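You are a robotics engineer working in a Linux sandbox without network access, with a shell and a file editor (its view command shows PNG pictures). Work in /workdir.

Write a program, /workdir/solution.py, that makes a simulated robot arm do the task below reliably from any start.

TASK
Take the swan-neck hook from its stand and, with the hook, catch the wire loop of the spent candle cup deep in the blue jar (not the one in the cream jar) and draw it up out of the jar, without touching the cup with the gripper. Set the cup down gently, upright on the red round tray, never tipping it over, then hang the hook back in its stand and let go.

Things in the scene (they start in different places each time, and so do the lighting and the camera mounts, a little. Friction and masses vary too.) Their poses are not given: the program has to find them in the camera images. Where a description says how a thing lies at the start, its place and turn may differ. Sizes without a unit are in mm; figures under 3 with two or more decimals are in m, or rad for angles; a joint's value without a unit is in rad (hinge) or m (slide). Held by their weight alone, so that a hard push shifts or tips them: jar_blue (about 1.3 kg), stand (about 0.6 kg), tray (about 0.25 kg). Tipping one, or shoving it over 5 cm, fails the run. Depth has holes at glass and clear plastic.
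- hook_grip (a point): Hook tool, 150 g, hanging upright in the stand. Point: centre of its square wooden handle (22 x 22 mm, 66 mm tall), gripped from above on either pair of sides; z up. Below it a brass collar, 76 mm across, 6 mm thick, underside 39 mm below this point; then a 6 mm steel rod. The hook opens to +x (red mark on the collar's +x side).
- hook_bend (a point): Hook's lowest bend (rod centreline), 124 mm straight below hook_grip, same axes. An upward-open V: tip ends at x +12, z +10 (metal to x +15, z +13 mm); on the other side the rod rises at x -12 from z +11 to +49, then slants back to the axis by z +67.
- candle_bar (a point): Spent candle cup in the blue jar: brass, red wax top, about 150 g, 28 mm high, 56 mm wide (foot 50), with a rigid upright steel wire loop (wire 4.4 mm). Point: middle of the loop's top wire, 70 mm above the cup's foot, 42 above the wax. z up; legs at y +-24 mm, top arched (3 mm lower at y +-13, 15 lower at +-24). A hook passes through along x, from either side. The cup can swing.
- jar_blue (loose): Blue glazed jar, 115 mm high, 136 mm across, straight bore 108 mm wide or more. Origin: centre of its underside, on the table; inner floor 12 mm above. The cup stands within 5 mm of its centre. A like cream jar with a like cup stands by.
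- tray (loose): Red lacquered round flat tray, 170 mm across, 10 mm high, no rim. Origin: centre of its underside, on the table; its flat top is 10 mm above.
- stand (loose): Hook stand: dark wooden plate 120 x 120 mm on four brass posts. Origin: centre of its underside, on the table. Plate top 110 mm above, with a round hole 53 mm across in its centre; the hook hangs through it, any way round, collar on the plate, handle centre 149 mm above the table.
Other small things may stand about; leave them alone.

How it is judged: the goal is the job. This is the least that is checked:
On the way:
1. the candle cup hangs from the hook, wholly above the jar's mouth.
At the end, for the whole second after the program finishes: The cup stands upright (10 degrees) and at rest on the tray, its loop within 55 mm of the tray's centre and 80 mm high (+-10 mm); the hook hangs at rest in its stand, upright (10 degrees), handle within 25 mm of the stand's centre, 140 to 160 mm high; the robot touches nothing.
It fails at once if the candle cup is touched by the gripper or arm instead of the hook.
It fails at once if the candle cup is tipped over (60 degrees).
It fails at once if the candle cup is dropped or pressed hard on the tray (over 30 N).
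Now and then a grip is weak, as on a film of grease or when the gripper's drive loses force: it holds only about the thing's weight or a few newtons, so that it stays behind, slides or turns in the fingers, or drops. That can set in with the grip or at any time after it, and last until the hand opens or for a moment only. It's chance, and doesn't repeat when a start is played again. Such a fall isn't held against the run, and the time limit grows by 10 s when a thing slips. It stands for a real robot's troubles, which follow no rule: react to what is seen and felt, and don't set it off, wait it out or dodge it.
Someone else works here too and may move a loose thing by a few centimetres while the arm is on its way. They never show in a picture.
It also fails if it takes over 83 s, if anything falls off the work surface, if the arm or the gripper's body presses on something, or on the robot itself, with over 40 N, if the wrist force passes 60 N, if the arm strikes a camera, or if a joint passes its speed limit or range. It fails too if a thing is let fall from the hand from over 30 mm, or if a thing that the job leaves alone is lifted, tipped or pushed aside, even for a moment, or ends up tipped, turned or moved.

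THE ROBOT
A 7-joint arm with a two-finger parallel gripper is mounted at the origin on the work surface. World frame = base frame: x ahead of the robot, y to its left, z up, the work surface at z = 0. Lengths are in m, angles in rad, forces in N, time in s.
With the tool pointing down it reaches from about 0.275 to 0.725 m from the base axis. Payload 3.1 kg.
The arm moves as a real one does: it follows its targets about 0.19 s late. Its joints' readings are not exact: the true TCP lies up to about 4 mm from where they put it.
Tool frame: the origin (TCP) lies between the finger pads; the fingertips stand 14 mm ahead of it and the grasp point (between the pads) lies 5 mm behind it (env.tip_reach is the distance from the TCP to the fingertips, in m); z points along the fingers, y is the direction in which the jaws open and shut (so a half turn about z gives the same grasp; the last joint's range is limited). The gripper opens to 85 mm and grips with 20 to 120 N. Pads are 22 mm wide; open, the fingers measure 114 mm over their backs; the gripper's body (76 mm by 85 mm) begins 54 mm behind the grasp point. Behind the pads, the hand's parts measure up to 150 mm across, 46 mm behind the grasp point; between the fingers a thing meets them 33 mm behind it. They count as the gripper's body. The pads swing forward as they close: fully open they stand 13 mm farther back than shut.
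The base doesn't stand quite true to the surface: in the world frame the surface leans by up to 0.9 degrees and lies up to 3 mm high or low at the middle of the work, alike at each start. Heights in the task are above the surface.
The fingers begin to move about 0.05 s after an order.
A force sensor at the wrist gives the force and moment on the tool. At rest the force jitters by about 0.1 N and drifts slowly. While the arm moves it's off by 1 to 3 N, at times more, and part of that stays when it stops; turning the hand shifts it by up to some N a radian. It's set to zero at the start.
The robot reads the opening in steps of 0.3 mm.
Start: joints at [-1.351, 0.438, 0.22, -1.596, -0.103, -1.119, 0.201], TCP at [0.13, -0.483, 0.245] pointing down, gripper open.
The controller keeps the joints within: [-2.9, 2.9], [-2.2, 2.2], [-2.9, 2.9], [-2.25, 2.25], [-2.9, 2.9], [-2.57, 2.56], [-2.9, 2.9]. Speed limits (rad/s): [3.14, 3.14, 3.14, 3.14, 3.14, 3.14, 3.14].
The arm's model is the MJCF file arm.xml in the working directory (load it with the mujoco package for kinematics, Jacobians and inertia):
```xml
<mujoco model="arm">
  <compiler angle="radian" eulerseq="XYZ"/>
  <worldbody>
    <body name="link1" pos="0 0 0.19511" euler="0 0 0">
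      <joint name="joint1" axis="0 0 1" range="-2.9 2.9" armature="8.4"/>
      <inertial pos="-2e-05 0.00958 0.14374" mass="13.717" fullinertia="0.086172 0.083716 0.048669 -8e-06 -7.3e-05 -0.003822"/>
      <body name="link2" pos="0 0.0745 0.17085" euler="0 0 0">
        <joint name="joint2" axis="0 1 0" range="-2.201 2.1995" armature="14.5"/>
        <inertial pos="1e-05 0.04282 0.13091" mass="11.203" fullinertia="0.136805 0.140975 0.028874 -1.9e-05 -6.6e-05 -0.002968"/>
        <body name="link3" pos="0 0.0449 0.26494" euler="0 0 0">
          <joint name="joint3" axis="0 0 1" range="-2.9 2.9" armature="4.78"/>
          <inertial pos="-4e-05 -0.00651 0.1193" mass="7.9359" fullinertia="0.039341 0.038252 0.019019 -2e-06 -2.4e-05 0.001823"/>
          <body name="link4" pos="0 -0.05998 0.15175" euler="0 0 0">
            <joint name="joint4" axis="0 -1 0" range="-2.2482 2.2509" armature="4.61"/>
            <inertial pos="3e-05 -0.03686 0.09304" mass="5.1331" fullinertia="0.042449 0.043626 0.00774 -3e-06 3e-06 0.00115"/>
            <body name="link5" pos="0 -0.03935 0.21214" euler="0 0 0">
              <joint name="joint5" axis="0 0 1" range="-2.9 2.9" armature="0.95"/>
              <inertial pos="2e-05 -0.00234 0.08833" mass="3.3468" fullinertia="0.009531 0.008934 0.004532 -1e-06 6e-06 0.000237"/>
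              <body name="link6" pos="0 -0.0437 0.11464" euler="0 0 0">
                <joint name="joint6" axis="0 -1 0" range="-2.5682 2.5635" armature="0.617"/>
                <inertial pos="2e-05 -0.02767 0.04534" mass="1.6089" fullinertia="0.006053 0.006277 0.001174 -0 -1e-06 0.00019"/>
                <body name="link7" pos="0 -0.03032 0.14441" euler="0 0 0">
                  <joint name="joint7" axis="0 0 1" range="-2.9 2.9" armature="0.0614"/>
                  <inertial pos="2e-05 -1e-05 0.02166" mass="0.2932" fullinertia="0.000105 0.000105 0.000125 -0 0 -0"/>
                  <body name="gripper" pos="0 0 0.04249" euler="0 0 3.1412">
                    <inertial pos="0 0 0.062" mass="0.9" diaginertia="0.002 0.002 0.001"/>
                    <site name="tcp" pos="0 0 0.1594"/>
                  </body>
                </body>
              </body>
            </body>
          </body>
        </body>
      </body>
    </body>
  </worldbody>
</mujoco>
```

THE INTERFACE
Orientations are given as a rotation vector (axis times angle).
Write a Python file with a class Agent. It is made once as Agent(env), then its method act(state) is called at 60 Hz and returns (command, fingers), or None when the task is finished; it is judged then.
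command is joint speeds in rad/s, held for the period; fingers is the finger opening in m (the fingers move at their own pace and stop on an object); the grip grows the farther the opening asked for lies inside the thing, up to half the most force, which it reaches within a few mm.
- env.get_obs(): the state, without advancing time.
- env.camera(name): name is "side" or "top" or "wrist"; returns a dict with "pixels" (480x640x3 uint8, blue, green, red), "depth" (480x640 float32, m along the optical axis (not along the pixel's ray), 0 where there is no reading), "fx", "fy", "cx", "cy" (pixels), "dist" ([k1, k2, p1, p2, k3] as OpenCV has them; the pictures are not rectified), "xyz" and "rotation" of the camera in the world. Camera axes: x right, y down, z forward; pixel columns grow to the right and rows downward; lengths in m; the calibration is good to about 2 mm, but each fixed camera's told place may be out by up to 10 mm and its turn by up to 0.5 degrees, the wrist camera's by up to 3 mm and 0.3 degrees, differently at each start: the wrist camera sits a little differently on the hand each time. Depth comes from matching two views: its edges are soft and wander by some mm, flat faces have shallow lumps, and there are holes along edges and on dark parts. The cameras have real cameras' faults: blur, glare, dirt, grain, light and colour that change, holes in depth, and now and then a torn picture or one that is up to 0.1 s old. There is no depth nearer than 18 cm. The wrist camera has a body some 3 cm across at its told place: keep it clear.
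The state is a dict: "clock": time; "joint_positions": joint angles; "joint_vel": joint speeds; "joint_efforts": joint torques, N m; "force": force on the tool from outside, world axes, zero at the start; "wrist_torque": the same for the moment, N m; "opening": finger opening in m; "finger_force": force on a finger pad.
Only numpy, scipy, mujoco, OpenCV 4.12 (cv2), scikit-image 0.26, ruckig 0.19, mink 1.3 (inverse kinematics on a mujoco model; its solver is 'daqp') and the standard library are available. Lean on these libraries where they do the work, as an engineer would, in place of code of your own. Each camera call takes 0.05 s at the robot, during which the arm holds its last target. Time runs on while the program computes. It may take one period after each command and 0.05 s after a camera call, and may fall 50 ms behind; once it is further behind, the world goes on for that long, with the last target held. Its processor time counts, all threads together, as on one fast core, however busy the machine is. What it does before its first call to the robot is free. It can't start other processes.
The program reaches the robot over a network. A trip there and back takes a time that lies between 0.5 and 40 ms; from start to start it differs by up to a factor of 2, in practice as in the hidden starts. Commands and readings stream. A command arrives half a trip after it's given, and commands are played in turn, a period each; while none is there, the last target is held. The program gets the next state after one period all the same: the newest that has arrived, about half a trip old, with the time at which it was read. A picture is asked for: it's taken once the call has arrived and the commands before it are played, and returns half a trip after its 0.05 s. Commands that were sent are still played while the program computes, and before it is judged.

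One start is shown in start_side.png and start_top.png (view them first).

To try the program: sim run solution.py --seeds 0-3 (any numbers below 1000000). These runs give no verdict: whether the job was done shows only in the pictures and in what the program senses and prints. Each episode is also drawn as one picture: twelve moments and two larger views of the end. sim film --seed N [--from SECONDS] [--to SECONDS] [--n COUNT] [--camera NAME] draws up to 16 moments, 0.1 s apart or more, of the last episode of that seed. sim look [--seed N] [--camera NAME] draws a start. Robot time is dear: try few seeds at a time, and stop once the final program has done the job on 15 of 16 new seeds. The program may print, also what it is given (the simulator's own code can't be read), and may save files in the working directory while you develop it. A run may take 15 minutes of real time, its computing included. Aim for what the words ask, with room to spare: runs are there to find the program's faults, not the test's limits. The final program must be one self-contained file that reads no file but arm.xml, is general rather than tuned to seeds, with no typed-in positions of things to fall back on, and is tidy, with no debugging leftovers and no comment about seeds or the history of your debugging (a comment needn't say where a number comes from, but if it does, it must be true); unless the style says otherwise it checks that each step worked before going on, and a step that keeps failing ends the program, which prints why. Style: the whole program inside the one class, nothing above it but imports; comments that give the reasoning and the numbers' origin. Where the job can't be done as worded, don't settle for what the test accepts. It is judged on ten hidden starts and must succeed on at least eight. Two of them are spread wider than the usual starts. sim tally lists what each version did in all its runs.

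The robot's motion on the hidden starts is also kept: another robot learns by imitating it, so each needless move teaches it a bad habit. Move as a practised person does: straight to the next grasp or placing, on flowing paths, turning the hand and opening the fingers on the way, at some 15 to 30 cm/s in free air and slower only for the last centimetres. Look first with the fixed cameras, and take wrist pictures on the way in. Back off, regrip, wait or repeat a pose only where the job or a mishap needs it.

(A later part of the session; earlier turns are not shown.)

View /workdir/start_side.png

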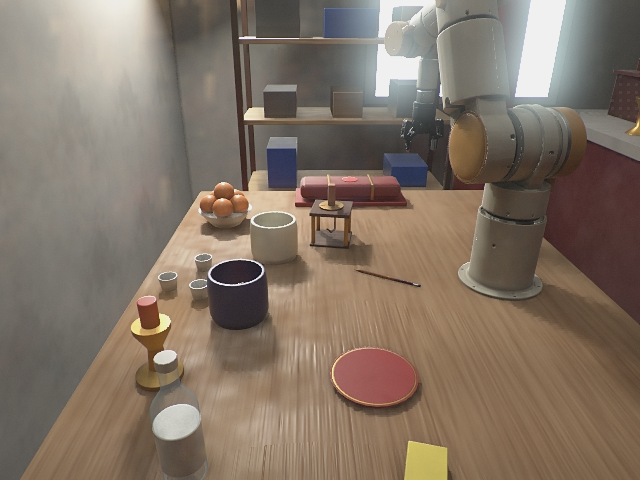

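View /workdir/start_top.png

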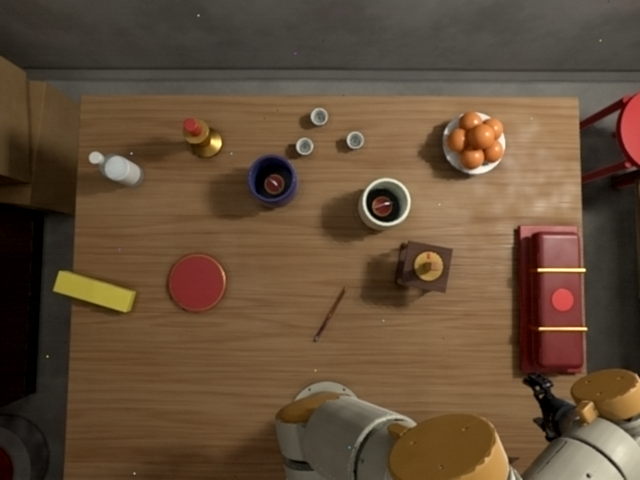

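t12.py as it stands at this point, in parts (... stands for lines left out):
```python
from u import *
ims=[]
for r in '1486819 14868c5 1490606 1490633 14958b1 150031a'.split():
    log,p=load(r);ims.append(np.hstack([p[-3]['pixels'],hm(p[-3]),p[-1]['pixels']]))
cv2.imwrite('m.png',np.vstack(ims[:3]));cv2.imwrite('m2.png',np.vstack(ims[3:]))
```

```bash
cd /workdir; cp solution.py v2.py; cat > solution.py <<'E'
import cv2
import mink
import mujoco
import numpy as np
import ruckig
from scipy import fft, ndimage
from scipy.optimize import least_squares
from scipy.spatial import cKDTree
from scipy.spatial.transform import Rotation
from skimage.feature import peak_local_max
from skimage.graph import MCP_Geometric


class Agent:
    """Fishes the candle cup out of the blue jar with the hook, sets it on the tray, hangs the hook back.

    The top camera places everything to a centimetre or so; wrist pictures on the way in refine each
    place and keep following it, since it may be moved. Every wrist picture also measures how the hook
    sits in the fingers. Hook and target are thus seen by one camera, whose mounting error drops out.

    The job is a generator that `act` advances once a period. Goals are given for the hook's lowest
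    bend, with the hook upright; an empty hand is steered as if it held the hook already.
    """

    DT = 1 / 60
    UP = np.array([0.0, 0.0, 1.0])
    DOWN = np.diag([1.0, -1.0, -1.0])  # the hand's axes when it points down with its camera ahead
    START = np.array([-1.351, 0.438, 0.22, -1.596, -0.103, -1.119, 0.201])  # from the robot's description

    # Sizes from the task's description.
    PLATE, RIM, JAR_FLOOR, TRAY = 0.110, 0.115, 0.012, 0.010  # above the table
    WAX, BAR = 0.028, 0.070  # above the cup's foot
    COLLAR, HANDLE = 0.091, 0.124  # collar's top and handle's centre, above the bend
    HUNG = 0.149 - HANDLE  # the bend above the table when the hook is in its stand
    ROD = np.array([[0.012, 0, 0.010], [0, 0, 0], [-0.012, 0, 0.011], [-0.012, 0, 0.049], [0, 0, 0.067], [0, 0, 0.085]])
    LOOP = np.array([[0, -0.024, 0.028], [0, -0.024, 0.055], [0, -0.013, 0.067], [0, 0, 0.070],
                     [0, 0.013, 0.067], [0, 0.024, 0.055], [0, 0.024, 0.028]])

    # Bend ahead of the TCP. The handle's top then stays 12 mm short of the palm, and part of the
    # collar lies beyond the wrist camera's 18 cm, where it has depth.
    REACH = 0.131
    # Bend above the cup's foot. The hook's end, 16 mm tall, fits between wax and wire from 31 to 55 mm.
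    THREAD = 0.044
    # The same when the cup hangs: 2.2 and 3 mm of wire and rod in a 40 degree V put the wire 7 mm up.
    SEAT = BAR - 0.007
    # Bend before the loop on the way down: 9 mm from tip to wire, 8 mm or more from rod to jar.
    BACK = 0.026
    TWIST = 2.4  # the hand's turn from facing outward; leaves 0.5 rad of the last joint's range
    OPEN, NARROW, SHUT = 0.075, 0.044, 0.010  # SHUT lies well inside the 22 mm handle: full grip

    class Mishap(Exception):
        """A step did not work; the job takes stock and goes on from there."""

    class Profile:
        """Jerk-limited motion of a group of coordinates, whose goal may change at any moment."""

        def __init__(self, acceleration, jerk, period):
            n = len(jerk)
            self.ruckig = ruckig.Ruckig(n, period)
            self.now, self.next = ruckig.InputParameter(n), ruckig.OutputParameter(n)
            self.now.max_acceleration, self.now.max_jerk, self.now.max_velocity = acceleration, jerk, [0.1] * n

        at = property(lambda self: np.array(self.now.current_position))
        speed = property(lambda self: np.array(self.now.current_velocity))
        goal = property(lambda self: np.array(self.now.target_position))

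        def put(self, at):
            self.now.current_position = self.now.target_position = at
            self.now.current_velocity = self.now.current_acceleration = [0.0] * len(at)

        def head_for(self, goal, speeds):
            self.now.target_position, self.now.max_velocity = goal, speeds
            self.now.synchronization = ruckig.Synchronization.Phase

        def brake(self):
            self.now.target_position = self.at + 0.25 * self.speed  # about the braking distance

        def advance(self):
            try:
                self.ruckig.update(self.now, self.next)
            except ruckig.RuckigError:
                # Keeping the coordinates in step can fail numerically on tiny moves, where it is not needed.
                self.now.synchronization = ruckig.Synchronization.No
                self.ruckig.update(self.now, self.next)
            self.next.pass_to_input(self.now)

    def __init__(self, env):
        cv2.setNumThreads(1)  # processor time counts, and more threads only add to it
        self.env = env
        self.model = mujoco.MjModel.from_xml_path('arm.xml')
        self.model.site_pos[0, 2] += self.REACH  # the hand's frame is put where the bend should be
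        # At long reach the elbow would lock straight. It is kept bent, and as the hand's turn weighs
        # little against the bend's place, the hand leans outward by a few degrees instead.
        self.model.jnt_range[3, 1] = -0.3
        self.sensed, self.target = mink.Configuration(self.model), mink.Configuration(self.model)
        self.tasks = [mink.FrameTask('tcp', 'site', position_cost=1.0, orientation_cost=0.05),
                      mink.PostureTask(self.model, cost=[0, 0, 1, 0, 0, 0, 0], gain=0.01)]  # elbow up
        self.tasks[1].set_target(np.zeros(7))
        self.limits = [mink.ConfigurationLimit(self.model, gain=0.06),
                       mink.VelocityLimit(self.model, {f'joint{i}': 2.4 for i in range(1, 8)})]
        # Independent profiles let rising, crossing and turning overlap. At 0.7 m/s^2 the cup swings 4 degrees.
        self.across = self.Profile([0.7, 0.7], [5.0, 5.0], self.DT)
        self.height = self.Profile([0.8], [6.0], self.DT)
        self.turn = self.Profile([4.0, 2.0, 2.0], [30.0, 15.0, 15.0], self.DT)  # yaw, and lean about x and y
        self.profiles = self.across, self.height, self.turn

        self.rod = self.along(self.ROD, 0.003)
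        self.rays, self.forces = {}, []
        self.script, self.guarded, self.owed = None, True, 0
        self.fingers = 0.085
        self.hook_is, self.cup_is = 'in stand', 'in jar'
        self.plan_grip(0)

    def act(self, state):
        self.state = state
        q = state['joint_positions']
        self.sensed.update(q)
        self.forces = self.forces[-2:] + [np.linalg.norm(state['force'])]
        if self.script is None:
            # Speeds add up onto the controller's start pose; the first reading sags some 5 mm below it.
            self.target.update(self.START if np.abs(q - self.START).max() < 0.02 else q)
            self.restart_from(self.target)
            self.script = self.job()
        try:
            if trouble := self.feel():
                self.script.throw(self.Mishap(trouble))
            else:
                next(self.script)
        except StopIteration:
            return None
        for profile in self.profiles * (2 if self.owed > 0 else 1):  # see `picture`
            profile.advance()
        self.owed -= 1
        return self.track(self.target, *self.planned()), self.fingers

    def feel(self):
        """What interrupts a step at any moment. The job itself never needs more than some 10 N."""
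        if self.guarded and self.hook_is == 'in hand' and self.state['opening'] < 0.016:
            self.hook_is, self.lost_at = 'lost', self.bend(self.sensed)
            return 'the hook slipped out of the fingers'
        if self.guarded and np.median(self.forces) > 20:
            return 'the hand met something hard'
        return None

    # ------------------------------------------------------------------ the job

    def job(self):
        failures, step = {}, self.survey
        while step:
            try:
                self.guarded = True
                yield from step()
            except self.Mishap as why:
                self.guarded = False
                name = step.__name__.replace('_', ' ')
                failures[name] = failures.get(name, 0) + 1
                print(f"{self.state['clock']:.1f} s, {name}: {why}.")
                yield from self.stop()
                if failures[name] > 3:
                    print(f'Giving up: "{name}" keeps failing.')
                    return
                if step == self.survey:
                    continue
            step = self.next_step()
        print('Done: the cup stands on the tray and the hook hangs in its stand.')

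    def next_step(self):
        if self.hook_is == 'lost':
            return self.pick_up_hook
        if self.hook_is == 'in stand':
            return None if self.cup_is == 'on tray' else self.take_hook
        if self.picked_up:
            return self.hang_picked_up_hook
        if self.cup_is == 'on hook':
            return self.set_cup_down
        # A hook that has slid is hung up and gripped afresh before it is trusted with the cup.
        return self.hang_hook if self.cup_is == 'on tray' or self.slid() else self.catch_cup

    def survey(self):
        cam = self.prepare('wrist', self.env.camera('wrist'))
        at, axes = self.hand(self.sensed)  # the arm is still, so picture and reading belong together
        self.mount = axes.T @ np.c_[cam['R'], cam['xyz'] - at]
        cam, middle = self.prepare('top', self.env.camera('top')), np.array([0.45, 0.0])
        self.stand = self.find_stand(cam, middle, 0.65, 0.005)
        self.jar = self.find_jar(cam, middle, 0.65, 0.004)
        self.tray = self.find_tray(cam, middle, 0.65, 0.005)
        for name, thing in (('stand', self.stand), ('blue jar', self.jar), ('tray', self.tray)):
            if not thing['found']:
                raise self.Mishap(f'the top camera does not show the {name}')
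        # From here mark and wire are a few pixels wide: enough to start turning the hand, no more.
        self.hook = dict(self.find_hook_in_stand(cam, self.stand['at']), marked=False)
        self.cup = self.find_cup(cam, self.jar['at'], self.JAR_FLOOR)
        self.cup['yaw'] = self.loop_by_colour(cam, self.cup)
        # What stands about, less the hook and the arm, which starts over the robot's own end of the table.
        p = self.raised_points(cam, 2)
        self.scenery = p[(p[:, 2] < 0.3) & (p[:, 0] > 0.3) & (self.apart(p, self.stand['at']) > 0.05)]
        yield

    def take_hook(self):
        def goal():
            return self.hook['at'] + self.HUNG * self.UP, self.hook['yaw']

        def look(cam):
            stand = self.find_stand(cam, self.stand['at'], 0.15, 0.003)
            self.stand = stand if stand['score'] > 0.9 else self.stand
            hook = self.find_hook_in_stand(cam, self.stand['at'])
            if not hook['found']:
                return None
            if hook['marked']:
                self.hook = hook
            elif self.hook['marked']:
                self.hook['at'] = hook['at']
            else:  # the mark must be behind the handle: a further try starts from that guess
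                behind = hook['at'] - cam['xyz']
                self.hook['yaw'] = np.arctan2(behind[1], behind[0])
                return None
            return goal()

        # With the hook opening to the camera's side, the cup stays in view past the collar.
        self.plan_grip(0)
        twist = self.twist(*goal())
        if abs(twist) > self.TWIST:
            self.plan_grip(np.sign(twist))
        self.fingers = self.OPEN
        # The fingertips are 117 mm above the bend's place and pass the handle's top 40 mm before the goal.
        at, yaw = yield from self.approach(goal(), look, entry=0.04, slack=0.012, last_look=0.012, hangs=-0.117)
        yield from self.close_on_handle()
        clear = at + 0.13 * self.UP
        yield from self.move(clear, yaw, 0.06)
        yield from self.picture()
        if self.slid():  # still in the hole, so it goes straight back
            yield from self.lower_into_stand(at, yaw)
            raise self.Mishap('the hook slid in the fingers')
        yield from self.move(clear, yaw, 0.033)

    def close_on_handle(self):
        self.fingers = self.SHUT
        yield from self.until(lambda: self.state['opening'] < 0.024, 1.0)
        yield from self.until(lambda: self.state['finger_force'] > 15, 0.2)
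        if not 0.018 < self.state['opening'] < 0.034:  # 22 mm over its sides, 31 over its corners
            raise self.Mishap('the fingers did not close on the handle')
        self.hook_is = 'in hand'

    def catch_cup(self):
        def effort(yaw):
            return abs(self.wrap(yaw - self.hook_yaw())) + 10 * (abs(self.twist(self.cup['at'], yaw)) > self.TWIST)

        def goal():
            yaw = min(self.cup['yaw'], self.cup['yaw'] + np.pi, key=effort)
            return self.cup['at'] + self.THREAD * self.UP - self.BACK * self.heading(yaw), yaw

        def look(cam):
            if self.slid():
                raise self.Mishap('the hook slid in the fingers')
            near = self.cup['at']
            if self.cup_is == 'in jar':
                jar = self.find_jar(cam, self.jar['at'], 0.15, 0.003)
                self.jar = jar if jar['found'] else self.jar
                near = self.jar['at']
            cup = self.find_cup(cam, near, self.cup['foot'])
            if not cup['found']:
                return None
            self.cup = cup
            return goal()

        to_rim = self.RIM - self.JAR_FLOOR - self.THREAD
        at, yaw = yield from self.approach(goal(), look, entry=to_rim, slack=0.007, last_look=0.065)
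        yield from self.move(at, yaw, 0.004)
        at = at + self.BACK * self.heading(yaw)
        yield from self.move(at, yaw, 0.002, speed=0.08)
        clear = at + (to_rim + self.SEAT + 0.035) * self.UP  # the cup's foot 35 mm over the rim
        self.aim(clear, yaw, climb=0.08)  # slowly, until the hook has taken the weight
        yield from self.until(lambda: self.bend(self.target)[2] > at[2] + self.SEAT - self.THREAD, 1.0)
        yield from self.move(clear, yaw, 0.028)
        for _ in range(3):  # the cup's 1.5 N is within the moving force sensor's error, so look instead
            if self.cup_hangs((yield from self.picture())):
                self.cup_is = 'on hook'
                return
        raise self.Mishap('the hook came up without the cup')

    def set_cup_down(self):
        def goal():
            return self.tray['at'] + (self.TRAY + self.THREAD) * self.UP, yaw

        def look(cam):
            tray = self.find_tray(cam, self.tray['at'], 0.2, 0.003)
            if not tray['found']:
                return None
            self.tray = tray
            return goal()

        # The cup lands 19 mm before the goal and the hook sinks on, free: nothing presses on the tray.
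        # Within 50 mm of the tray's centre the cup is wholly over it, so nothing else is in its way.
        yaw, landing = self.easy_yaw(self.tray['at']), self.SEAT - self.THREAD
        at, yaw = yield from self.approach(goal(), look, entry=landing + 0.01, slack=0.015, last_look=landing + 0.02,
                                           hangs=self.SEAT, funnel=0.05, slow=landing + 0.025)
        yield from self.move(at, yaw, 0.003, climb=0.06)
        out = at - 0.03 * self.heading(yaw)
        yield from self.move(out, yaw, 0.003, speed=0.09)
        yield from self.move(out + 0.11 * self.UP, yaw, 0.045)
        for _ in range(3):
            cam = yield from self.picture()
            cup = self.find_cup(cam, at, self.TRAY)
            if cup['found'] and look(cam):
                self.cup = cup
                if self.apart(cup['at'], self.tray['at']) > 0.047:  # 55 mm are allowed
                    self.cup_is = 'astray'
                    raise self.Mishap("the cup stands too far from the tray's centre")
                self.cup_is = 'on tray'
                return
        if not self.cup_hangs(cam):
            self.cup_is, self.cup['at'], self.cup['foot'] = 'astray', at - self.THREAD * self.UP, self.TRAY
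        raise self.Mishap('the cup is not seen standing on the tray')

    def hang_hook(self):
        def goal():
            return self.stand['at'] + self.HUNG * self.UP, yaw

        def look(cam):
            stand = self.find_stand(cam, self.stand['at'], 0.15, 0.002, empty=True)
            if not stand['found']:
                return None
            self.stand = stand
            return goal()

        # The hook, 30 mm wide, has 11 mm to spare in the hole.
        yaw, to_plate = self.easy_yaw(self.stand['at']), self.PLATE - self.HUNG + 0.003
        at, yaw = yield from self.approach(goal(), look, entry=to_plate, slack=0.005, last_look=to_plate + 0.015)
        yield from self.lower_into_stand(at, yaw)
        yield from self.move(at + 0.065 * self.UP, yaw, 0.003)  # fingertips 25 mm over the handle
        if not (yield from self.see_hook_hanging()):
            self.hook_is, self.lost_at = 'lost', at
            raise self.Mishap('the hook is not seen hanging in the stand')

    def lower_into_stand(self, at, yaw):
        """The arm is stiff, so the fingers open at the first touch, or else 2 to 4 mm over the plate."""
        at = at + 0.002 * self.UP
        yield from self.move(at, yaw, 0.03, climb=0.17)
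        self.aim(at, yaw, climb=0.07)
        yield from self.until(lambda: self.bend(self.sensed)[2] < at[2] + 0.002 or self.state['force'][2] > 5, 1.5)
        if self.bend(self.sensed)[2] > at[2] + 0.015:
            raise self.Mishap('the hook did not go down through the plate')
        self.hook_is, self.fingers = 'in stand', self.OPEN
        if not (yield from self.until(lambda: self.state['opening'] > 0.036, 1.5)):
            raise self.Mishap('the fingers did not open')

    def see_hook_hanging(self):
        for _ in range(2):
            cam = yield from self.picture()
            hook = self.find_hook_in_stand(cam, self.stand['at'])
            if hook['found'] and hook['level'] and self.apart(hook['at'], self.stand['at']) < 0.023:
                self.hook, self.hook_is = hook, 'in stand'
                return True
        return False

    # ------------------------------------------------------------------ after a fall

    def pick_up_hook(self):
        """A fallen hook lies on its side, perhaps still in the loop. It is gripped as it lies."""
        self.plan_grip(0)
        if self.apart(self.lost_at, self.stand['at']) < 0.03:
            yield from self.hover(self.stand['at'], 0.1)
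            if (yield from self.see_hook_hanging()):
                return
        ahead = self.heading(self.hook_yaw())
        for shift in (-0.04 * ahead, -0.14 * ahead, 0.07 * ahead):  # the fingers hide what lies behind them
            yield from self.hover(self.lost_at + shift, 0.18)
            cam = yield from self.picture()
            if hook := self.find_fallen_hook(cam, self.lost_at):
                break
        else:
            raise self.Mishap('the fallen hook is nowhere to be seen')
        self.lost_at = hook[0] + hook[1][:, 2] * self.COLLAR
        is_hook = self.hook_distance((cam['points'] - hook[0]) @ hook[1]) < 0.006
        cam['points'][is_hook] = np.nan
        self.find_cup_again(cam, hook[0])
        others = self.raised_points(cam, 2, floor=-0.01)
        others[:, 2] += self.on_table(cam, hook[0])[2]
        at, axes = self.choose_grasp(hook, np.vstack([others, self.scenery[self.apart(self.scenery, hook[0]) > 0.2]]))
        way_out = self.way_out(hook, others)

        before = at - 0.07 * axes[:, 2]
        self.fingers = self.NARROW
        yield from self.move_hand(np.r_[before[:2], max(before[2], 0.12)], axes, 0.01)
        yield from self.move_hand(before, axes, 0.005)
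        yield from self.move_hand(at, axes, 0.001, speed=0.06, climb=0.06)
        yield from self.settle(0.002)
        yield from self.close_on_handle()
        self.held_at, self.held_axes, self.picked_up = (hook[0] - at) @ axes, axes.T @ hook[1], True
        for shift in way_out:
            yield from self.move_hand(at + shift, axes, 0.004, speed=0.05, climb=0.05)

    def hang_picked_up_hook(self):
        """Hangs the hook with the hand leaning as its grip demands; then it can be taken properly."""
        at = self.stand['at'] + self.HUNG * self.UP
        yield from self.rise(0.3)
        stand = self.find_stand((yield from self.picture('top')), at, 0.15, 0.004)
        if stand['score'] > 1.0 and self.apart(stand['at'], at) > 0.022:  # more than that camera's error
            at[:2] = self.stand['at'][:2] = stand['at'][:2]
        # The wrist, 346 mm behind the TCP, goes to the table's middle side, 0.55 m from the base if it can.
        bearing, radius = np.arctan2(at[1], at[0]), np.hypot(*at[:2])
        offset = 0.346 * np.hypot(*self.held_axes[2, :2]) + 1e-6
        swing = np.arccos(np.clip((radius ** 2 + offset ** 2 - 0.55 ** 2) / (2 * radius * offset), 0, 0.7))
        yaw = np.sign(bearing) * swing - self.twist(at, 0)
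        yield from self.move(at + 0.15 * self.UP, yaw, 0.005)
        yield from self.move(at + 0.1 * self.UP, yaw, 0.005)
        yield from self.move(at + 0.06 * self.UP, yaw, 0.005, climb=0.04)
        yield from self.lower_into_stand(at + 0.004 * self.UP, yaw)
        self.hook_is, self.lost_at = 'lost', at  # until it has been seen there
        place, axes = self.planned()
        yield from self.move_hand(place - 0.06 * axes[:, 2], axes, 0.01, speed=0.1)

    def rise(self, tcp_height):
        at, axes = self.planned()
        yield from self.move_hand(np.r_[at[:2], max(at[2], tcp_height + self.REACH * axes[2, 2])], axes, 0.02)

    def hover(self, over, height):
        """Brings the empty hand, upright and clear of everything, over a place."""
        yaw = self.easy_yaw(over)
        if np.abs(self.turn.at[1:]).max() > 0.2:
            yield from self.rise(0.3)
            yield from self.move(np.r_[over[:2], 0.2], yaw, 0.02)
        yield from self.rise(height + self.REACH)
        yield from self.move(np.r_[over[:2], height], yaw, 0.002)
        yield from self.settle(0.005)

    def find_cup_again(self, cam, near):
        """A cup that fell with the hook stands by its bend: in the jar, on the tray or on the table."""
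        if self.cup_is == 'on tray':
            return
        if self.cup_is == 'in jar' or self.apart(near, self.jar['at']) < 0.06:
            cup = self.find_cup(cam, self.jar['at'], self.JAR_FLOOR)
            self.cup_is, self.cup = 'in jar', cup if cup['found'] else self.cup  # the collar may hide it
            return
        tray = self.find_tray(cam, self.tray['at'], 0.2, 0.003)
        self.tray = tray if tray['found'] else self.tray
        cup = self.find_cup(cam, near if self.cup_is == 'on hook' else self.cup['at'], self.TRAY / 2, half=0.12)
        if not cup['found']:
            raise self.Mishap('the fallen cup is not seen standing upright')
        off = self.apart(cup['at'], self.tray['at'])
        self.cup = self.find_cup(cam, cup['at'], self.TRAY if off < 0.085 else 0.0)
        self.cup['yaw'] = cup['yaw']
        self.cup_is = 'on tray' if off < 0.04 else 'astray'

    def choose_grasp(self, hook, obstacles):
        """The hand's pose on the handle that touches nothing else, with the least lean now and at the stand."""
        bend, hook_axes = hook
        cells = np.floor(obstacles[:, :2] / 0.004).astype(int) % 512  # a height map, 2 m square
        ground = np.full((512, 512), self.stand['at'][2] - 0.01)
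        np.maximum.at(ground, tuple(cells.T), obstacles[:, 2])
        ground = ndimage.grey_closing(ground, 3, mode='wrap')
        # The hand as boxes about its grasp point (centre, half sizes), after the robot's description.
        finger, camera = self.NARROW / 2 + 0.008, self.mount[:, 3] + (self.REACH + 0.005) * self.UP
        boxes = [([0, side * finger, -0.005], [0.012, 0.009, 0.024]) for side in (-1, 1)]
        boxes += [([0, 0, -0.065], [0.02, 0.066, 0.035]), ([0, 0, -0.11], [0.04, 0.045, 0.056]),
                  ([0, 0, -0.28], [0.05, 0.05, 0.115]), (camera, [0.025] * 3)]
        cube = np.mgrid[-1:1:7j, -1:1:7j, -1:1:7j].reshape(3, -1).T
        body = np.vstack([centre + cube * half for centre, half in boxes])

        options = []
        for roll in np.radians(range(0, 360, 15)):
            for slant in np.radians(range(0, 80, 15)):  # up to 75 degrees the wrist clears the jars at the stand
                axes = hook_axes @ Rotation.from_euler('ZY', [roll, -slant]).as_matrix() @ self.DOWN
                lean = np.arccos(-axes[2, 2])
                # 10 mm short of the handle's centre, so the fingertips hardly pass its far side.
                grasp = bend + hook_axes[:, 2] * (self.HANDLE + 0.004) - 0.01 * axes[:, 2]
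                p = grasp + body @ axes.T
                room = (p[:, 2] - ground[tuple((np.floor(p[:, :2] / 0.004).astype(int) % 512).T)]).min()
                if lean < 1.0 and room > 0:
                    cost = lean + 0.8 * slant + 0.8 * abs(np.sin(2 * roll)) + 60 * max(0.008 - room, 0)
                    options.append((cost, grasp + (self.REACH + 0.005) * axes[:, 2], axes))
        for _, at, axes in sorted(options, key=lambda option: option[0])[:25]:
            if self.reachable(at, axes):
                return at, axes
        raise self.Mishap('the fallen hook lies where the hand cannot get at it')

    def way_out(self, hook, obstacles):
        """Shifts that free the hook from the loop: the cheapest path upward through a grid of them."""
        bend, axes = hook
        if self.apart(bend, self.cup['at']) > 0.06:
            return [0.03 * self.UP]
        wire = self.cup['at'] + Rotation.from_euler('z', self.cup['yaw']).apply(self.along(self.LOOP, 0.002))
        on_cup = (self.apart(obstacles, self.cup['at']) < 0.033) & (obstacles[:, 2] > self.cup['at'][2] + self.WAX + 0.005)
        solid = obstacles[~on_cup & (self.apart(obstacles, bend) < 0.2)]
        angle = np.linspace(0, 2 * np.pi, 24, endpoint=False)
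        rim = np.c_[0.035 * np.cos(angle), 0.035 * np.sin(angle), np.full(24, self.COLLAR - 0.003)]
        rod, rim = bend + self.rod[::2] @ axes.T, bend + rim @ axes.T
        shifts = np.moveaxis(np.mgrid[-10:11, -10:11, -5:17], 0, -1) * 0.004

        def closeness(parts, things, margin):
            gaps = cKDTree(things).query(shifts[..., None, :] + parts, distance_upper_bound=margin)[0]
            return np.clip(1 - gaps.min(-1) / margin, 0, 1) ** 2

        cost = 1 + 150 * closeness(rod, wire, 0.013) + 400 * closeness(np.vstack([rod, rim]), solid, 0.008)
        paths = MCP_Geometric(cost)
        total = paths.find_costs([(10, 10, 5)])[0][..., -1]
        end = np.unravel_index(total.argmin(), total.shape)
        return [shifts[cell] for cell in paths.traceback((*end, cost.shape[2] - 1))]

    def reachable(self, at, axes):
        """Tries the move on the arm's model; the wrist must end neither straight nor folded."""
        arm = mink.Configuration(self.model, self.target.q)
        start, end = np.r_[self.planned()[0], self.turn.at], np.r_[at, self.turn_of(at, axes)]
        for share in np.minimum(np.arange(130) / 90, 1):
            pose = start + share * (end - start)
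            self.track(arm, pose[:3], self.axes_of(pose[3:]))
        return np.abs(self.hand(arm)[1] - axes).max() < 0.02 and 0.2 < abs(arm.q[5]) < 2.2

    # ------------------------------------------------------------------ moving

    def approach(self, goal, look, entry, slack, last_look, hangs=0.0, funnel=0.1, slow=-1.0):
        """Crosses to a goal and starts down onto it in one sweep, following it in wrist pictures.

        look: gives the goal anew from a picture, or None
        entry: height over the goal below which the hand must be in line, to within `slack`
        last_look: height over the goal of the last picture, after which this returns the goal
        hangs: how far the lowest thing carried reaches below the bend
        funnel: distance from the goal within which it is safe to leave the crossing height
        slow: height over the goal from which to go gently
        """
        at, yaw = goal
        start = self.bend(self.target)
        via = self.detour(start, at)
        cruise = max(self.tallest([start, *via, at]) + hangs + 0.035, at[2] + entry + 0.045)
        sightings, sure, blind, looked, climb = [], False, 0, -1.0, 0.17
        while True:
            lead, now = self.bend(self.target), self.bend(self.sensed)  # the arm follows 0.19 s late
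            if via and self.apart(lead, via[0]) < 0.13:  # before braking for it begins: a round corner
                via = []
            last = sure and now[2] < at[2] + last_look and self.apart(now, at) < slack
            if self.apart(now, at) < 0.16 and self.state['clock'] - looked > (0.15 if last else 0.33):
                looked, pace = self.state['clock'], np.hypot(*self.across.speed)
                seen = look((yield from self.picture()))
                blind = 0 if seen else blind + 1
                if blind > 5:
                    raise self.Mishap('the wrist camera does not show the target')
                if seen:
                    # Two pictures must agree, as one may be torn or old; speed blurs their timing.
                    change = self.apart(seen[0], sightings[-1]) if sightings else np.inf
                    sure = change < max(0.6 * slack, 0.005) + 0.04 * pace
                    sightings.append(seen[0])
                    place = (seen[0] + at) / 2 if change < 0.004 else seen[0]
                    at, yaw = np.r_[place[:2], np.median(sightings, axis=0)[2]], seen[1]
                if last and sure:
                    self.aim(at, yaw, climb=climb)
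                    return at, yaw
                continue
            # Go down within a cone that narrows to `slack` at the entry, less the way needed to brake.
            room = max(lead[2] + 0.12 * min(self.height.speed[0], 0) - at[2] - entry, 0)
            gap, askew = self.apart(lead, at), abs(self.wrap(self.hook_yaw() - yaw))
            if sure and gap < min(slack + 2 * room, funnel) and askew < 0.15 + 10 * room:
                height = at[2]
            else:
                height = at[2] + entry + 0.015 if sightings and gap < funnel else cruise
            climb = 0.06 if height <= lead[2] < at[2] + slow else 0.17
            # Sideways only once it is safe: in the funnel, or nearly at the crossing height.
            place = (via[0] if via else at) if gap < funnel or lead[2] > min(cruise, start[2] + 0.1) - 0.035 else start
            self.aim(np.r_[place[:2], height], yaw, climb=climb)
            yield

    @staticmethod
    def detour(start, end):
        """A point to pass, if the straight line comes near the arm's least reach of 0.275 m."""
        line = np.linspace(start, end, 21)
        radius = np.hypot(line[:, 0], line[:, 1])
        if radius.min() > min(0.33, radius[0] - 0.02, radius[-1] - 0.02):
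            return []
        return [line[radius.argmin()] * 0.37 / radius.min()]

    def tallest(self, corners):
        """Height of the jars' rims, or of anything taller within 50 mm of a path."""
        path = self.along(np.array(corners)[:, :2], 0.02)
        tall = self.scenery[self.scenery[:, 2] > self.RIM + 0.025]
        heights = np.sort(tall[cKDTree(path).query(tall[:, :2])[0] < 0.05, 2])
        return self.stand['at'][2] + (heights[-5] if len(heights) > 5 else self.RIM)  # a few may be noise

    def move(self, at, yaw, within, **pace):
        """Heads for a hook pose and returns `within` of it, so that the next move rounds the corner."""
        self.aim(at, yaw, **pace)
        yield from self.arrive(within)

    def move_hand(self, at, axes, within, **pace):
        self.aim_hand(at, axes, **pace)
        yield from self.arrive(within)

    def arrive(self, within):
        while (np.linalg.norm(np.r_[self.across.goal - self.across.at, self.height.goal - self.height.at]) > within
               or np.linalg.norm(self.turn.goal - self.turn.at) > 0.03 + 5 * within):
            yield

    def settle(self, within):
        yield
        yield from self.until(lambda: np.linalg.norm(self.bend(self.sensed) - self.bend(self.target)) < within, 0.8)

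    def until(self, done, patience):
        end = self.state['clock'] + patience
        while not done() and self.state['clock'] < end:
            yield
        return done()

    def stop(self):
        """Comes to rest after a mishap; if the hand is pressing, it gives way at once."""
        for profile in self.profiles:
            profile.brake()
        if self.hook_is != 'in hand':
            self.fingers = self.NARROW if self.hook_is == 'lost' else self.OPEN
        if np.median(self.forces) > 15:
            self.restart_from(self.sensed)
            at, axes = self.planned()
            push = self.state['force']
            yield from self.move_hand(at + 0.015 * push / np.linalg.norm(push), axes, 0.002)
        yield from self.settle(0.008)

    def restart_from(self, arm):
        at, axes = self.hand(arm)
        self.across.put(at[:2])
        self.height.put(at[2:])
        self.turn.put(self.turn_of(at, axes))

    def aim(self, at, yaw, **pace):
        axes = Rotation.from_euler('z', yaw).as_matrix() @ self.held_axes.T
        self.aim_hand(at - axes @ self.held_at, axes, **pace)

    def aim_hand(self, at, axes, speed=0.28, climb=0.2):
        if self.apart(at, self.across.goal) > 1e-6:
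            way = np.abs(at[:2] - self.across.at) + 1e-6  # the limit is per axis; `speed` is along the way
            self.across.head_for(at[:2], [speed * way.max() / np.hypot(*way)] * 2)
        self.height.head_for(at[2:], [climb])
        self.turn.head_for(self.turn_of(at, axes), [1.2, 0.7, 0.7])

    def track(self, arm, at, axes):
        """Steps a model of the arm toward a hand pose and gives the joint speeds that do so."""
        self.tasks[0].set_target(mink.SE3.from_rotation_and_translation(mink.SO3.from_matrix(axes), at))
        speeds = mink.solve_ik(arm, self.tasks, self.DT, 'daqp', damping=1e-6, limits=self.limits)
        arm.integrate_inplace(speeds, self.DT)
        return speeds

    # ------------------------------------------------------------------ hand and hook geometry

    def plan_grip(self, quarter_turns):
        """Sets the hook's pose in the hand's frame to that of a proper grip from above."""
        self.held_at, self.picked_up = np.zeros(3), False
        self.held_axes = self.DOWN @ Rotation.from_euler('z', quarter_turns * np.pi / 2).as_matrix()

    def slid(self):
        """Down by a quarter of the 40 mm the pads hold, or tilted by 11 degrees; less is allowed for."""
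        return self.held_at[2] > 0.01 or self.held_axes[2, 2] > -np.cos(0.2)

    @staticmethod
    def hand(arm):
        return arm.data.site_xpos[0].copy(), arm.data.site_xmat[0].reshape(3, 3).copy()

    def bend(self, arm):
        at, axes = self.hand(arm)
        return at + axes @ self.held_at

    def planned(self):
        return np.r_[self.across.at, self.height.at], self.axes_of(self.turn.at)

    def axes_of(self, turn):
        return (Rotation.from_rotvec([*turn[1:], 0]) * Rotation.from_euler('z', turn[0])).as_matrix() @ self.DOWN

    def turn_of(self, at, axes):
        """Yaw and lean of the hand. The yaw is taken about the arm's bearing, as the last joint's range is."""
        lean = Rotation.align_vectors([axes[:, 2]], [-self.UP])[0]
        x = lean.inv().apply(axes[:, 0])
        bearing = np.arctan2(at[1], at[0])
        return np.r_[bearing + self.wrap(np.arctan2(x[1], x[0]) - bearing), lean.as_rotvec()[:2]]

    def hook_yaw(self):
        x = self.planned()[1] @ self.held_axes[:, 0]
        return np.arctan2(x[1], x[0])

    def twist(self, at, yaw):
        """How far the hand is turned from facing outward when the hook is at `at` with this yaw."""
        x = Rotation.from_euler('z', yaw).apply(self.held_axes[0])
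        return self.wrap(np.arctan2(x[1], x[0]) - np.arctan2(at[1], at[0]))

    def easy_yaw(self, at):
        """The hook's present yaw, changed only as far as the last joint's range asks at `at`."""
        twist = self.twist(at, self.hook_yaw())
        return self.hook_yaw() + np.clip(twist, -self.TWIST, self.TWIST) - twist

    def hook_distance(self, p, rod=True):
        """Signed distance from points in the hook's frame to its surface."""
        def solid(*beyond):
            beyond = np.stack(beyond)
            return np.linalg.norm(np.maximum(beyond, 0), axis=0) + np.minimum(beyond.max(0), 0)

        x, y, z = np.moveaxis(p, -1, 0)
        gap = np.minimum(solid(np.abs(x) - 0.011, np.abs(y) - 0.011, np.abs(z - self.HANDLE) - 0.033),
                         solid(np.hypot(x, y) - 0.038, np.abs(z - self.COLLAR + 0.003) - 0.003))
        for a, b in zip(self.ROD, self.ROD[1:]) if rod else ():
            share = np.clip((p - a) @ (b - a) / ((b - a) @ (b - a)), 0, 1)
            gap = np.minimum(gap, np.linalg.norm(p - a - share[..., None] * (b - a), axis=-1) - 0.003)
        return gap

    @staticmethod
    def along(corners, step):
        """Points at most `step` apart along a broken line."""
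        return np.vstack([np.linspace(a, b, int(np.linalg.norm(b - a) / step) + 2) for a, b in zip(corners, corners[1:])])

    @staticmethod
    def apart(a, b):
        """Distance on the level."""
        return np.hypot(a[..., 0] - b[0], a[..., 1] - b[1])

    @staticmethod
    def heading(yaw):
        return np.array([np.cos(yaw), np.sin(yaw), 0.0])

    @staticmethod
    def wrap(angle):
        return (angle + np.pi) % (2 * np.pi) - np.pi

    # ------------------------------------------------------------------ pictures

    def picture(self, name='wrist'):
        # The target stands still for about four periods during the call. Running at double pace for
        # two periods before and two after makes up for it, so that the lagging arm hardly falters.
        self.owed = 4
        yield
        yield
        cam = self.prepare(name, self.env.camera(name))
        if name == 'wrist' and self.hook_is == 'in hand':
            self.follow_hook(cam)
            front = self.held_at + self.held_axes[:, 2] * self.COLLAR + [0.042, 0, 0]  # just past the collar
            cam['hand_row'] = self.project(self.in_hand_frame(cam), front)[1]
        return cam

    def prepare(self, name, cam):
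        """Adds to a picture its rotation matrix, a world point per pixel (NaN if none) and the table's plane."""
        if name not in self.rays:
            lens = np.array([[cam['fx'], 0, cam['cx']], [0, cam['fy'], cam['cy']], [0, 0, 1]])
            x, y = cv2.initInverseRectificationMap(lens, cam['dist'], None, np.eye(3), (640, 480), cv2.CV_32FC1)
            self.rays[name] = np.dstack([x, y, np.ones_like(x)])
        cam['R'] = Rotation.from_rotvec(cam['rotation']).as_matrix()
        cam['local'] = self.rays[name] * np.where(cam['depth'] > 0, cam['depth'], np.float32('nan'))[..., None]
        cam['points'] = cv2.transform(cam['local'], np.c_[cam['R'], cam['xyz']])
        cam['hand_row'] = 480  # from this row down, a pixel without depth may be hidden by what is held
        # The table leans and each camera has its own error, so heights count from the table as seen.
        p = cam['points'][::8, ::8].reshape(-1, 3)
        p = p[np.abs(p[:, 2]) < 0.03]
        cam['plane'] = self.fit_plane(p)[0] if len(p) > 100 else np.zeros(3)
        return cam

    def in_hand_frame(self, cam):
        return dict(cam, R=self.mount[:, :3], xyz=self.mount[:, 3])

    @staticmethod
    def fit_plane(p):
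        """z = a x + b y + c through most of the points, and how many those are."""
        design = np.c_[p[:, :2], np.ones(len(p))]
        miss = np.abs(p[:, 2] - np.median(p[:, 2]))
        keep = miss <= 2 * np.median(miss)
        for _ in range(4):
            plane = np.linalg.lstsq(design[keep], p[keep, 2], rcond=None)[0]
            miss = np.abs(p[:, 2] - design @ plane)
            keep = miss <= 4 * np.median(miss[keep])
        return plane, keep.sum()

    @staticmethod
    def on_table(cam, at):
        return np.array([at[0], at[1], cam['plane'] @ [at[0], at[1], 1]])

    @staticmethod
    def raised_points(cam, step, floor=0.02):
        """Every `step`th pixel's point, with z counted from the table, if that is over `floor`."""
        p = cam['points'][::step, ::step].reshape(-1, 3).astype(float)
        p[:, 2] -= p[:, :2] @ cam['plane'][:2] + cam['plane'][2]
        return p[p[:, 2] > floor]

    @staticmethod
    def project(cam, points):
        """Pixel positions of points, by OpenCV's lens model; cv2.projectPoints is too slow for whole grids."""
        p = (points - cam['xyz']) @ cam['R']
        x, y = p[..., 0] / p[..., 2], p[..., 1] / p[..., 2]
        k1, k2, p1, p2, k3 = cam['dist']
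        r2 = np.minimum(x * x + y * y, 1.5)  # beyond the picture's corners the polynomial folds back
        bulge = 1 + r2 * (k1 + r2 * (k2 + r2 * k3))
        u = x * bulge + 2 * p1 * x * y + p2 * (r2 + 2 * x * x)
        v = y * bulge + 2 * p2 * x * y + p1 * (r2 + 2 * y * y)
        return np.stack([cam['fx'] * u + cam['cx'], cam['fy'] * v + cam['cy']], -1).astype(np.float32)

    @staticmethod
    def sample(image, pixels):
        return cv2.remap(image, pixels, None, cv2.INTER_NEAREST, borderValue=(np.nan,) * 3)

    @staticmethod
    def grid(half, cell):
        n = round(half / cell)
        return np.mgrid[-n:n + 1, -n:n + 1] * cell

    def level(self, cam, centre, half, cell, height):
        """The picture redrawn to scale on a level `height` over the table, where flat parts show true.

        Gives each cell's xy, its colour, and how far above the level the thing seen there lies:
        NaN where depth has a hole, infinity where the cell is out of view.
        """
        xy = np.dstack(self.grid(half, cell)) + centre[:2]
        z = xy @ cam['plane'][:2] + cam['plane'][2] + height
        pixels = self.project(cam, np.dstack([xy, z]))
        above = self.sample(cam['points'], pixels)[..., 2] - z
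        u, v = np.moveaxis(pixels, -1, 0)
        above[(u < 0) | (u > 639) | (v < 0) | (v > 479) | (np.isnan(above) & (v > cam['hand_row']))] = np.inf
        return xy, cv2.remap(cam['pixels'], pixels, None, cv2.INTER_LINEAR).astype(np.float32), above

    @staticmethod
    def match(evidence, inside, outside):
        """Per cell, the mean evidence under one mask less that under the other.

        Evidence runs from -1 (against) to 1 (for), so a perfect match scores 2 and a half-hidden one 1.
        """
        kernel = inside / inside.sum() - outside / outside.sum()
        return cv2.filter2D(evidence.astype(np.float32), -1, kernel.astype(np.float32), borderType=cv2.BORDER_CONSTANT)

    def match_ring(self, evidence, cell, inner, outer, band):
        r = np.hypot(*self.grid(outer + band, cell))
        inside = (r >= inner) & (r <= outer)
        return self.match(evidence, inside, ~inside & (r >= inner - band) & (r <= outer + band))

    def peak(self, score, xy):
        """Place and height of the best score; the middle of its top where that is flat."""
        best = np.unravel_index(score.argmax(), score.shape)
        top = (score >= score[best] - 0.01 * abs(score[best])) & (self.apart(xy, xy[best]) < 0.01)
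        return xy[top].mean(0), float(score[best])

    @staticmethod
    def redness(colour):
        """High for red, low for wood and brass alike, whose green lies between their red and blue."""
        b, g, r = np.moveaxis(colour.astype(np.float32), -1, 0)
        return (r - 2 * g + b) / (r + g + b + 30)

    # ------------------------------------------------------------------ finding things

    def find_stand(self, cam, near, half, cell, empty=False):
        """The plate: a square of depth at its height, with lower things all round and, if empty, in its hole."""
        xy, _, above = self.level(cam, near, half, cell, self.PLATE)
        evidence = 1.0 * (np.abs(above) < 0.011) - 1.0 * (above < -0.02)
        if empty:  # the collar hides half of it, and the square must not slide into the plate's depth shadow
            evidence -= np.isnan(above)
        x, y = self.grid(0.11, cell)

        def fit(turn):
            c, s = np.cos(turn), np.sin(turn)
            edge = np.maximum(np.abs(c * x + s * y), np.abs(c * y - s * x))
            inside = (edge <= 0.061) & ~(empty & (np.hypot(x, y) < 0.026))
            place, score = self.peak(self.match(evidence, inside, ~inside & (edge < 0.08)), xy)
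            return score, turn, place

        turn = max(fit(t) for t in np.radians(range(0, 90, 15)))[1]
        score, _, place = max(fit(turn + t) for t in np.radians([-6, -2, 2, 6]))
        return dict(at=self.on_table(cam, place), score=score, found=score > (0.55 if empty else 0.9))

    def find_hook_in_stand(self, cam, near):
        """The bright collar on the dark plate gives the place, its red mark the turn."""
        top = self.PLATE + 0.006
        xy, colour, above = self.level(cam, near, 0.075, 0.001, top)
        yellow = colour[..., 1] + colour[..., 2] - colour[..., 0]
        r = self.apart(xy, near)
        dark, light = np.median(yellow[(r > 0.048) & (r < 0.058)]), np.percentile(yellow[(r > 0.02) & (r < 0.03)], 65)
        evidence = np.clip(2 * (yellow - dark) / max(light - dark, 10) - 1, -1, 1) * ~(above > 0.012)
        r = np.hypot(*self.grid(0.046, 0.001))
        place, score = self.peak(self.match(evidence, (r > 0.03) & (r <= 0.038), (r > 0.038) & (r <= 0.046)), xy)
        at = self.on_table(cam, place)
        r = self.apart(xy, at)
        level = np.mean(np.abs(above[(r > 0.025) & (r < 0.035)]) < 0.0035) > 0.35  # the collar lies on the plate

        # The mark is a ridge in hue, which shade and glare change little, on a circle round the handle.
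        angle = np.radians(np.arange(360))
        spokes = np.linspace(0.022, 0.033, 8)[:, None, None] * np.c_[np.cos(angle), np.sin(angle), 0 * angle]
        ring = cv2.remap(cam['pixels'], self.project(cam, at + top * self.UP + spokes), None, cv2.INTER_LINEAR)
        b, g, r = np.moveaxis(ring.astype(np.float32), -1, 0)
        hue = ndimage.gaussian_filter1d(((r - g) / (np.maximum(r - np.minimum(b, g), 0) + 25)).mean(0), 3, mode='wrap')
        ridge = ndimage.gaussian_filter1d(hue - np.maximum(np.roll(hue, 16), np.roll(hue, -16)), 2, mode='wrap')
        # In wrist pictures the mark's ridge measures 0.3 and more, others under 0.1.
        return dict(at=at, yaw=self.wrap(angle[ridge.argmax()]), score=score, found=score > 0.8, level=level,
                    marked=ridge.max() > 0.15)

    def find_jar(self, cam, near, half, cell):
        """Of the rings of depth at the rim's height, the bluest."""
        xy, colour, above = self.level(cam, near, half, cell, self.RIM - 0.005)
        score = self.match_ring(1.0 * (np.abs(above) < 0.02) - 1.0 * (above < -0.04), cell, 0.055, 0.068, 0.02)
        blue = (colour[..., 0] - colour[..., 1]) / (colour.sum(2) + 30)
        best = dict(found=False, blue=0.02)  # cream has no more blue than green
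        for ring in peak_local_max(score, round(0.05 / cell), 0.25, num_peaks=6, exclude_border=False):
            r = self.apart(xy, xy[tuple(ring)])
            tint = np.median(blue[(r > 0.055) & (r < 0.066) & ~(above > 0.02)])
            if tint > best['blue']:
                best = dict(at=self.on_table(cam, xy[tuple(ring)]), found=True, blue=tint, score=score[tuple(ring)])
        return best

    def find_tray(self, cam, near, half, cell):
        """A disc at table height that is redder than what lies round it."""
        xy, colour, above = self.level(cam, near, half, cell, self.TRAY)
        flat, red = np.abs(above) < 0.022, self.redness(colour)
        evidence = np.clip((red - np.median(red[flat])) / 0.06 - 1, -1, 1) * flat if flat.any() else 0 * red
        place, score = self.peak(self.match_ring(evidence, cell, 0, 0.082, 0.025), xy)
        return dict(at=self.on_table(cam, place), score=score, found=score > 0.55)

    def find_cup(self, cam, near, foot, half=0.055):
        """The upright cup with its foot `foot` over the table; its yaw is the way through the loop."""
        xy, colour, above = self.level(cam, near, half, 0.001, foot + self.WAX)
        evidence = 1.0 * (np.abs(above) < 0.009) - 1.0 * (above < -0.014)
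        if foot == self.JAR_FLOOR:  # depth is patchy in the dark jar, but wax and brass stand out there
            warm = colour[..., 2] - colour[..., 0]
            low, high = np.percentile(warm[~(above > 0.05)], [40, 92]) if (above < 0.05).any() else (0, 0)
            evidence = (evidence + np.clip(3 * (warm - low) / max(high - low, 20) - 1, -1, 1) * ~(above > 0.05)) / 2
        place, score = self.peak(self.match_ring(evidence, 0.001, 0, 0.028, 0.008), xy)
        cup = dict(at=self.on_table(cam, place) + foot * self.UP, foot=foot, score=score, yaw=0.0, found=False)
        # Depth resolves the top of the arch as a line of points.
        arch = cam['points'][np.abs(cam['points'][..., 2] - cup['at'][2] - 0.064) < 0.012]
        arch = arch[self.apart(arch, place) < 0.028, :2]
        if len(arch) > 25:
            spread, axes = np.linalg.eigh(np.cov(arch.T))
            cup['yaw'] = np.arctan2(axes[1, 0], axes[0, 0])
            cup['found'] = score > 0.8 and spread[1] > max(6 * spread[0], 0.006 ** 2)
        return cup

    def loop_by_colour(self, cam, cup):
        """The way through the loop from afar: across the pale streak that its wire draws on the wax."""
        xy, colour, _ = self.level(cam, cup['at'], 0.025, 0.001, cup['foot'] + self.BAR - 0.003)
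        gx, gy = np.gradient(cv2.GaussianBlur(colour[..., 0], (0, 0), 1.5))
        return np.angle(((gx + 1j * gy) ** 2)[self.apart(xy, cup['at']) < 0.013].sum()) / 2

    def cup_hangs(self, cam):
        """Whether wax shows past the collar where a hanging cup's would: some 1000 pixels at rest."""
        bend = cam['xyz'] + cam['R'] @ self.mount[:, :3].T @ (self.held_at - self.mount[:, 3])
        wax = bend - (self.SEAT - self.WAX) * self.UP
        p = cam['points'][np.abs(cam['points'][..., 2] - wax[2]) < 0.014]
        return np.count_nonzero(self.apart(p, wax) < 0.04) > 150

    def follow_hook(self, cam):
        """Measures how the hook sits in the fingers, from the plane and the outline of its collar."""
        view, points = self.in_hand_frame(cam), cv2.transform(cam['local'], self.mount)
        centre = self.held_at + self.held_axes[:, 2] * self.COLLAR
        p = points[np.abs(points[..., 2] - centre[2] - 0.015) < 0.035] - centre  # it may have slid down
        r = np.hypot(p[:, 0], p[:, 1])
        p = p[(r > 0.019) & (r < 0.034)]
        plane, count = self.fit_plane(p) if len(p) > 300 else (None, 0)
        if count < 300 or np.hypot(*plane[:2]) > 0.6:
            return
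        xy = np.dstack(self.grid(0.07, 0.001))
        cells = np.dstack([xy, xy @ plane[:2] + plane[2]]) + centre
        beyond = self.sample(points, self.project(view, cells))[..., 2] - cells[..., 2]
        too_near = (cells - view['xyz']) @ view['R'][:, 2] < 0.182  # there the collar is a hole in depth
        collar = np.where(np.isnan(beyond), too_near, beyond < 0.004)
        x, y = self.grid(0.044, 0.001)
        r, shown = np.hypot(x, y), x > -0.012  # the fingers hide the rest
        place, score = self.peak(self.match(collar, shown & (r > 0.03) & (r <= 0.038), shown & (r > 0.038) & (r <= 0.044)), xy)
        up = np.r_[plane[:2], -1] / np.linalg.norm(np.r_[plane[:2], -1])
        bend = centre + np.r_[place, place @ plane[:2] + plane[2]] - up * self.COLLAR
        # The bend's place repeats to about 1 mm; following that noise would only shake the hand.
        if score > 0.45 and np.linalg.norm(bend - self.held_at) > 0.0018:
            self.held_axes = Rotation.align_vectors([up], [self.held_axes[:, 2]])[0].as_matrix() @ self.held_axes
            self.held_at = bend

    def find_fallen_hook(self, cam, near):
        """The hook's bend and axes in any pose, or None: a coarse search by correlation, then shape fits."""
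        cell, size = 0.005, np.array([80, 80, 54])
        corner = self.on_table(cam, near) - [0.2, 0.2, 0.02]
        p = cam['points'][self.redness(cam['pixels']) < 0.1]  # wax and tray would pass for a collar
        p = p[(self.apart(p, near) < 0.19) & (p[:, 2] > corner[2] + 0.026) & (p[:, 2] < corner[2] + 0.24)].astype(float)
        if len(p) < 200:
            return None
        filled = np.zeros(size, np.float32)
        filled[tuple(np.round((p - corner) / cell).astype(int).T)] = 1
        spectrum = fft.rfftn(filled)
        # Points on handle and collar count for a pose, points in a shell about them against it.
        offsets = np.moveaxis(np.mgrid[-12:13, -12:13, -12:13], 0, -1)
        pivot, guesses = 0.11 * self.UP, []
        for lean in np.radians(range(0, 130, 14)):
            for way in np.linspace(0, 2 * np.pi, int(24 * np.sin(lean)) + 1, endpoint=False):
                axes = Rotation.from_euler('ZY', [way, lean]).as_matrix()
                gap = self.hook_distance(cell * offsets @ axes + pivot, rod=False)
                kernel = np.zeros(size, np.float32)
                kernel[tuple(np.moveaxis(-offsets, -1, 0))] = (np.abs(gap) < 0.005) - 0.8 * ((gap > 0.008) & (gap < 0.018))
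                score = fft.irfftn(spectrum * fft.rfftn(kernel), size)
                best = np.unravel_index(score.argmax(), score.shape)
                guesses.append((score[best], corner + cell * np.array(best), axes))
        fits = [self.fit_hook(cam, p, at, axes @ Rotation.from_euler('z', roll).as_matrix(), pivot)
                for _, at, axes in sorted(guesses, key=lambda guess: -guess[0])[:4] for roll in np.radians([0, 90, 180, 270])]
        quality, bend, axes = max(fits, key=lambda fit: fit[0])
        return (bend, axes) if quality > 0.3 else None

    def fit_hook(self, cam, points, at, axes, pivot):
        """Refines a guess with the hook's point `pivot` at `at`; gives its quality, bend and axes."""
        for reach in (0.016, 0.006):
            p = points[self.hook_distance((points - at) @ axes + pivot) < reach]
            if len(p) < 100:
                return 0, at, axes
            p = p[::len(p) // 400 + 1]
            x = least_squares(lambda x: self.hook_distance(Rotation.from_rotvec(x[3:]).apply((p - at - x[:3]) @ axes) + pivot),
                              np.zeros(6), loss='cauchy', f_scale=reach / 4, x_scale=[0.05] * 3 + [1] * 3, max_nfev=15).x
            at, axes = at + x[:3], axes @ Rotation.from_rotvec(x[3:]).as_matrix().T
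        bend = at - axes @ pivot
        # Where the hook's core should be, the camera must see a surface just before it, not one behind.
        x, y = self.grid(0.032, 0.008).reshape(2, -1)
        collar = np.c_[x, y, np.full(len(x), self.COLLAR - 0.003)][np.hypot(x, y) < 0.034]
        core = bend + np.vstack([self.rod, collar, np.linspace(0.094, 0.154, 40)[:, None] * self.UP]) @ axes.T
        seen = self.sample(cam['local'], self.project(cam, core[None]))[0, :, 2]
        behind = seen - (core - cam['xyz']) @ cam['R'][:, 2]
        return np.mean((behind > -0.025) & (behind < 0.006)) - 2 * np.mean(behind > 0.012), bend, axes
E
cat > t13.py <<'E'
from u import *
from solution import Agent
import time,sys
a=Agent(None);ims=[]
for r in '1486819 14868c5 1490606 1490633 14958b1 150031a'.split():
    log,p=load(r);c=a.prepare('wrist',p[-3]);near=log[-1][3]
    f0=a.__class__.fit_hook;q=[]
    def fh(*x): r=f0(a,*x);q.append(round(float(r[0]),2));return r
    a.fit_hook=fh
    t=time.time();h=a.find_fallen_hook(c,near);print(r,'%.2f'%(time.time()-t),q,h and (h[0],h[1][:,2]))
    im=c['pixels'].copy()
    if h:
        an=np.linspace(0,6.3,40)
        for L in (a.rod,np.c_[.038*np.cos(an),.038*np.sin(an),an*0+.091],*[np.array([[sx*.011,sy*.011,.091],[sx*.011,sy*.011,.157]]) for sx in(1,-1) for sy in (1,-1)]):
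            cv2.polylines(im,[a.project(c,h[0]+L@h[1].T).round().astype(np.int32)],False,(0,255,0),1)
    ims.append(cv2.resize(im[80:380,160:480],None,fx=2,fy=2))
cv2.imwrite('m.png',np.vstack([np.hstack(ims[:3]),np.hstack(ims[3:])]))
E
OMP_NUM_THREADS=1 OPENBLAS_NUM_THREADS=1 python t13.py
```

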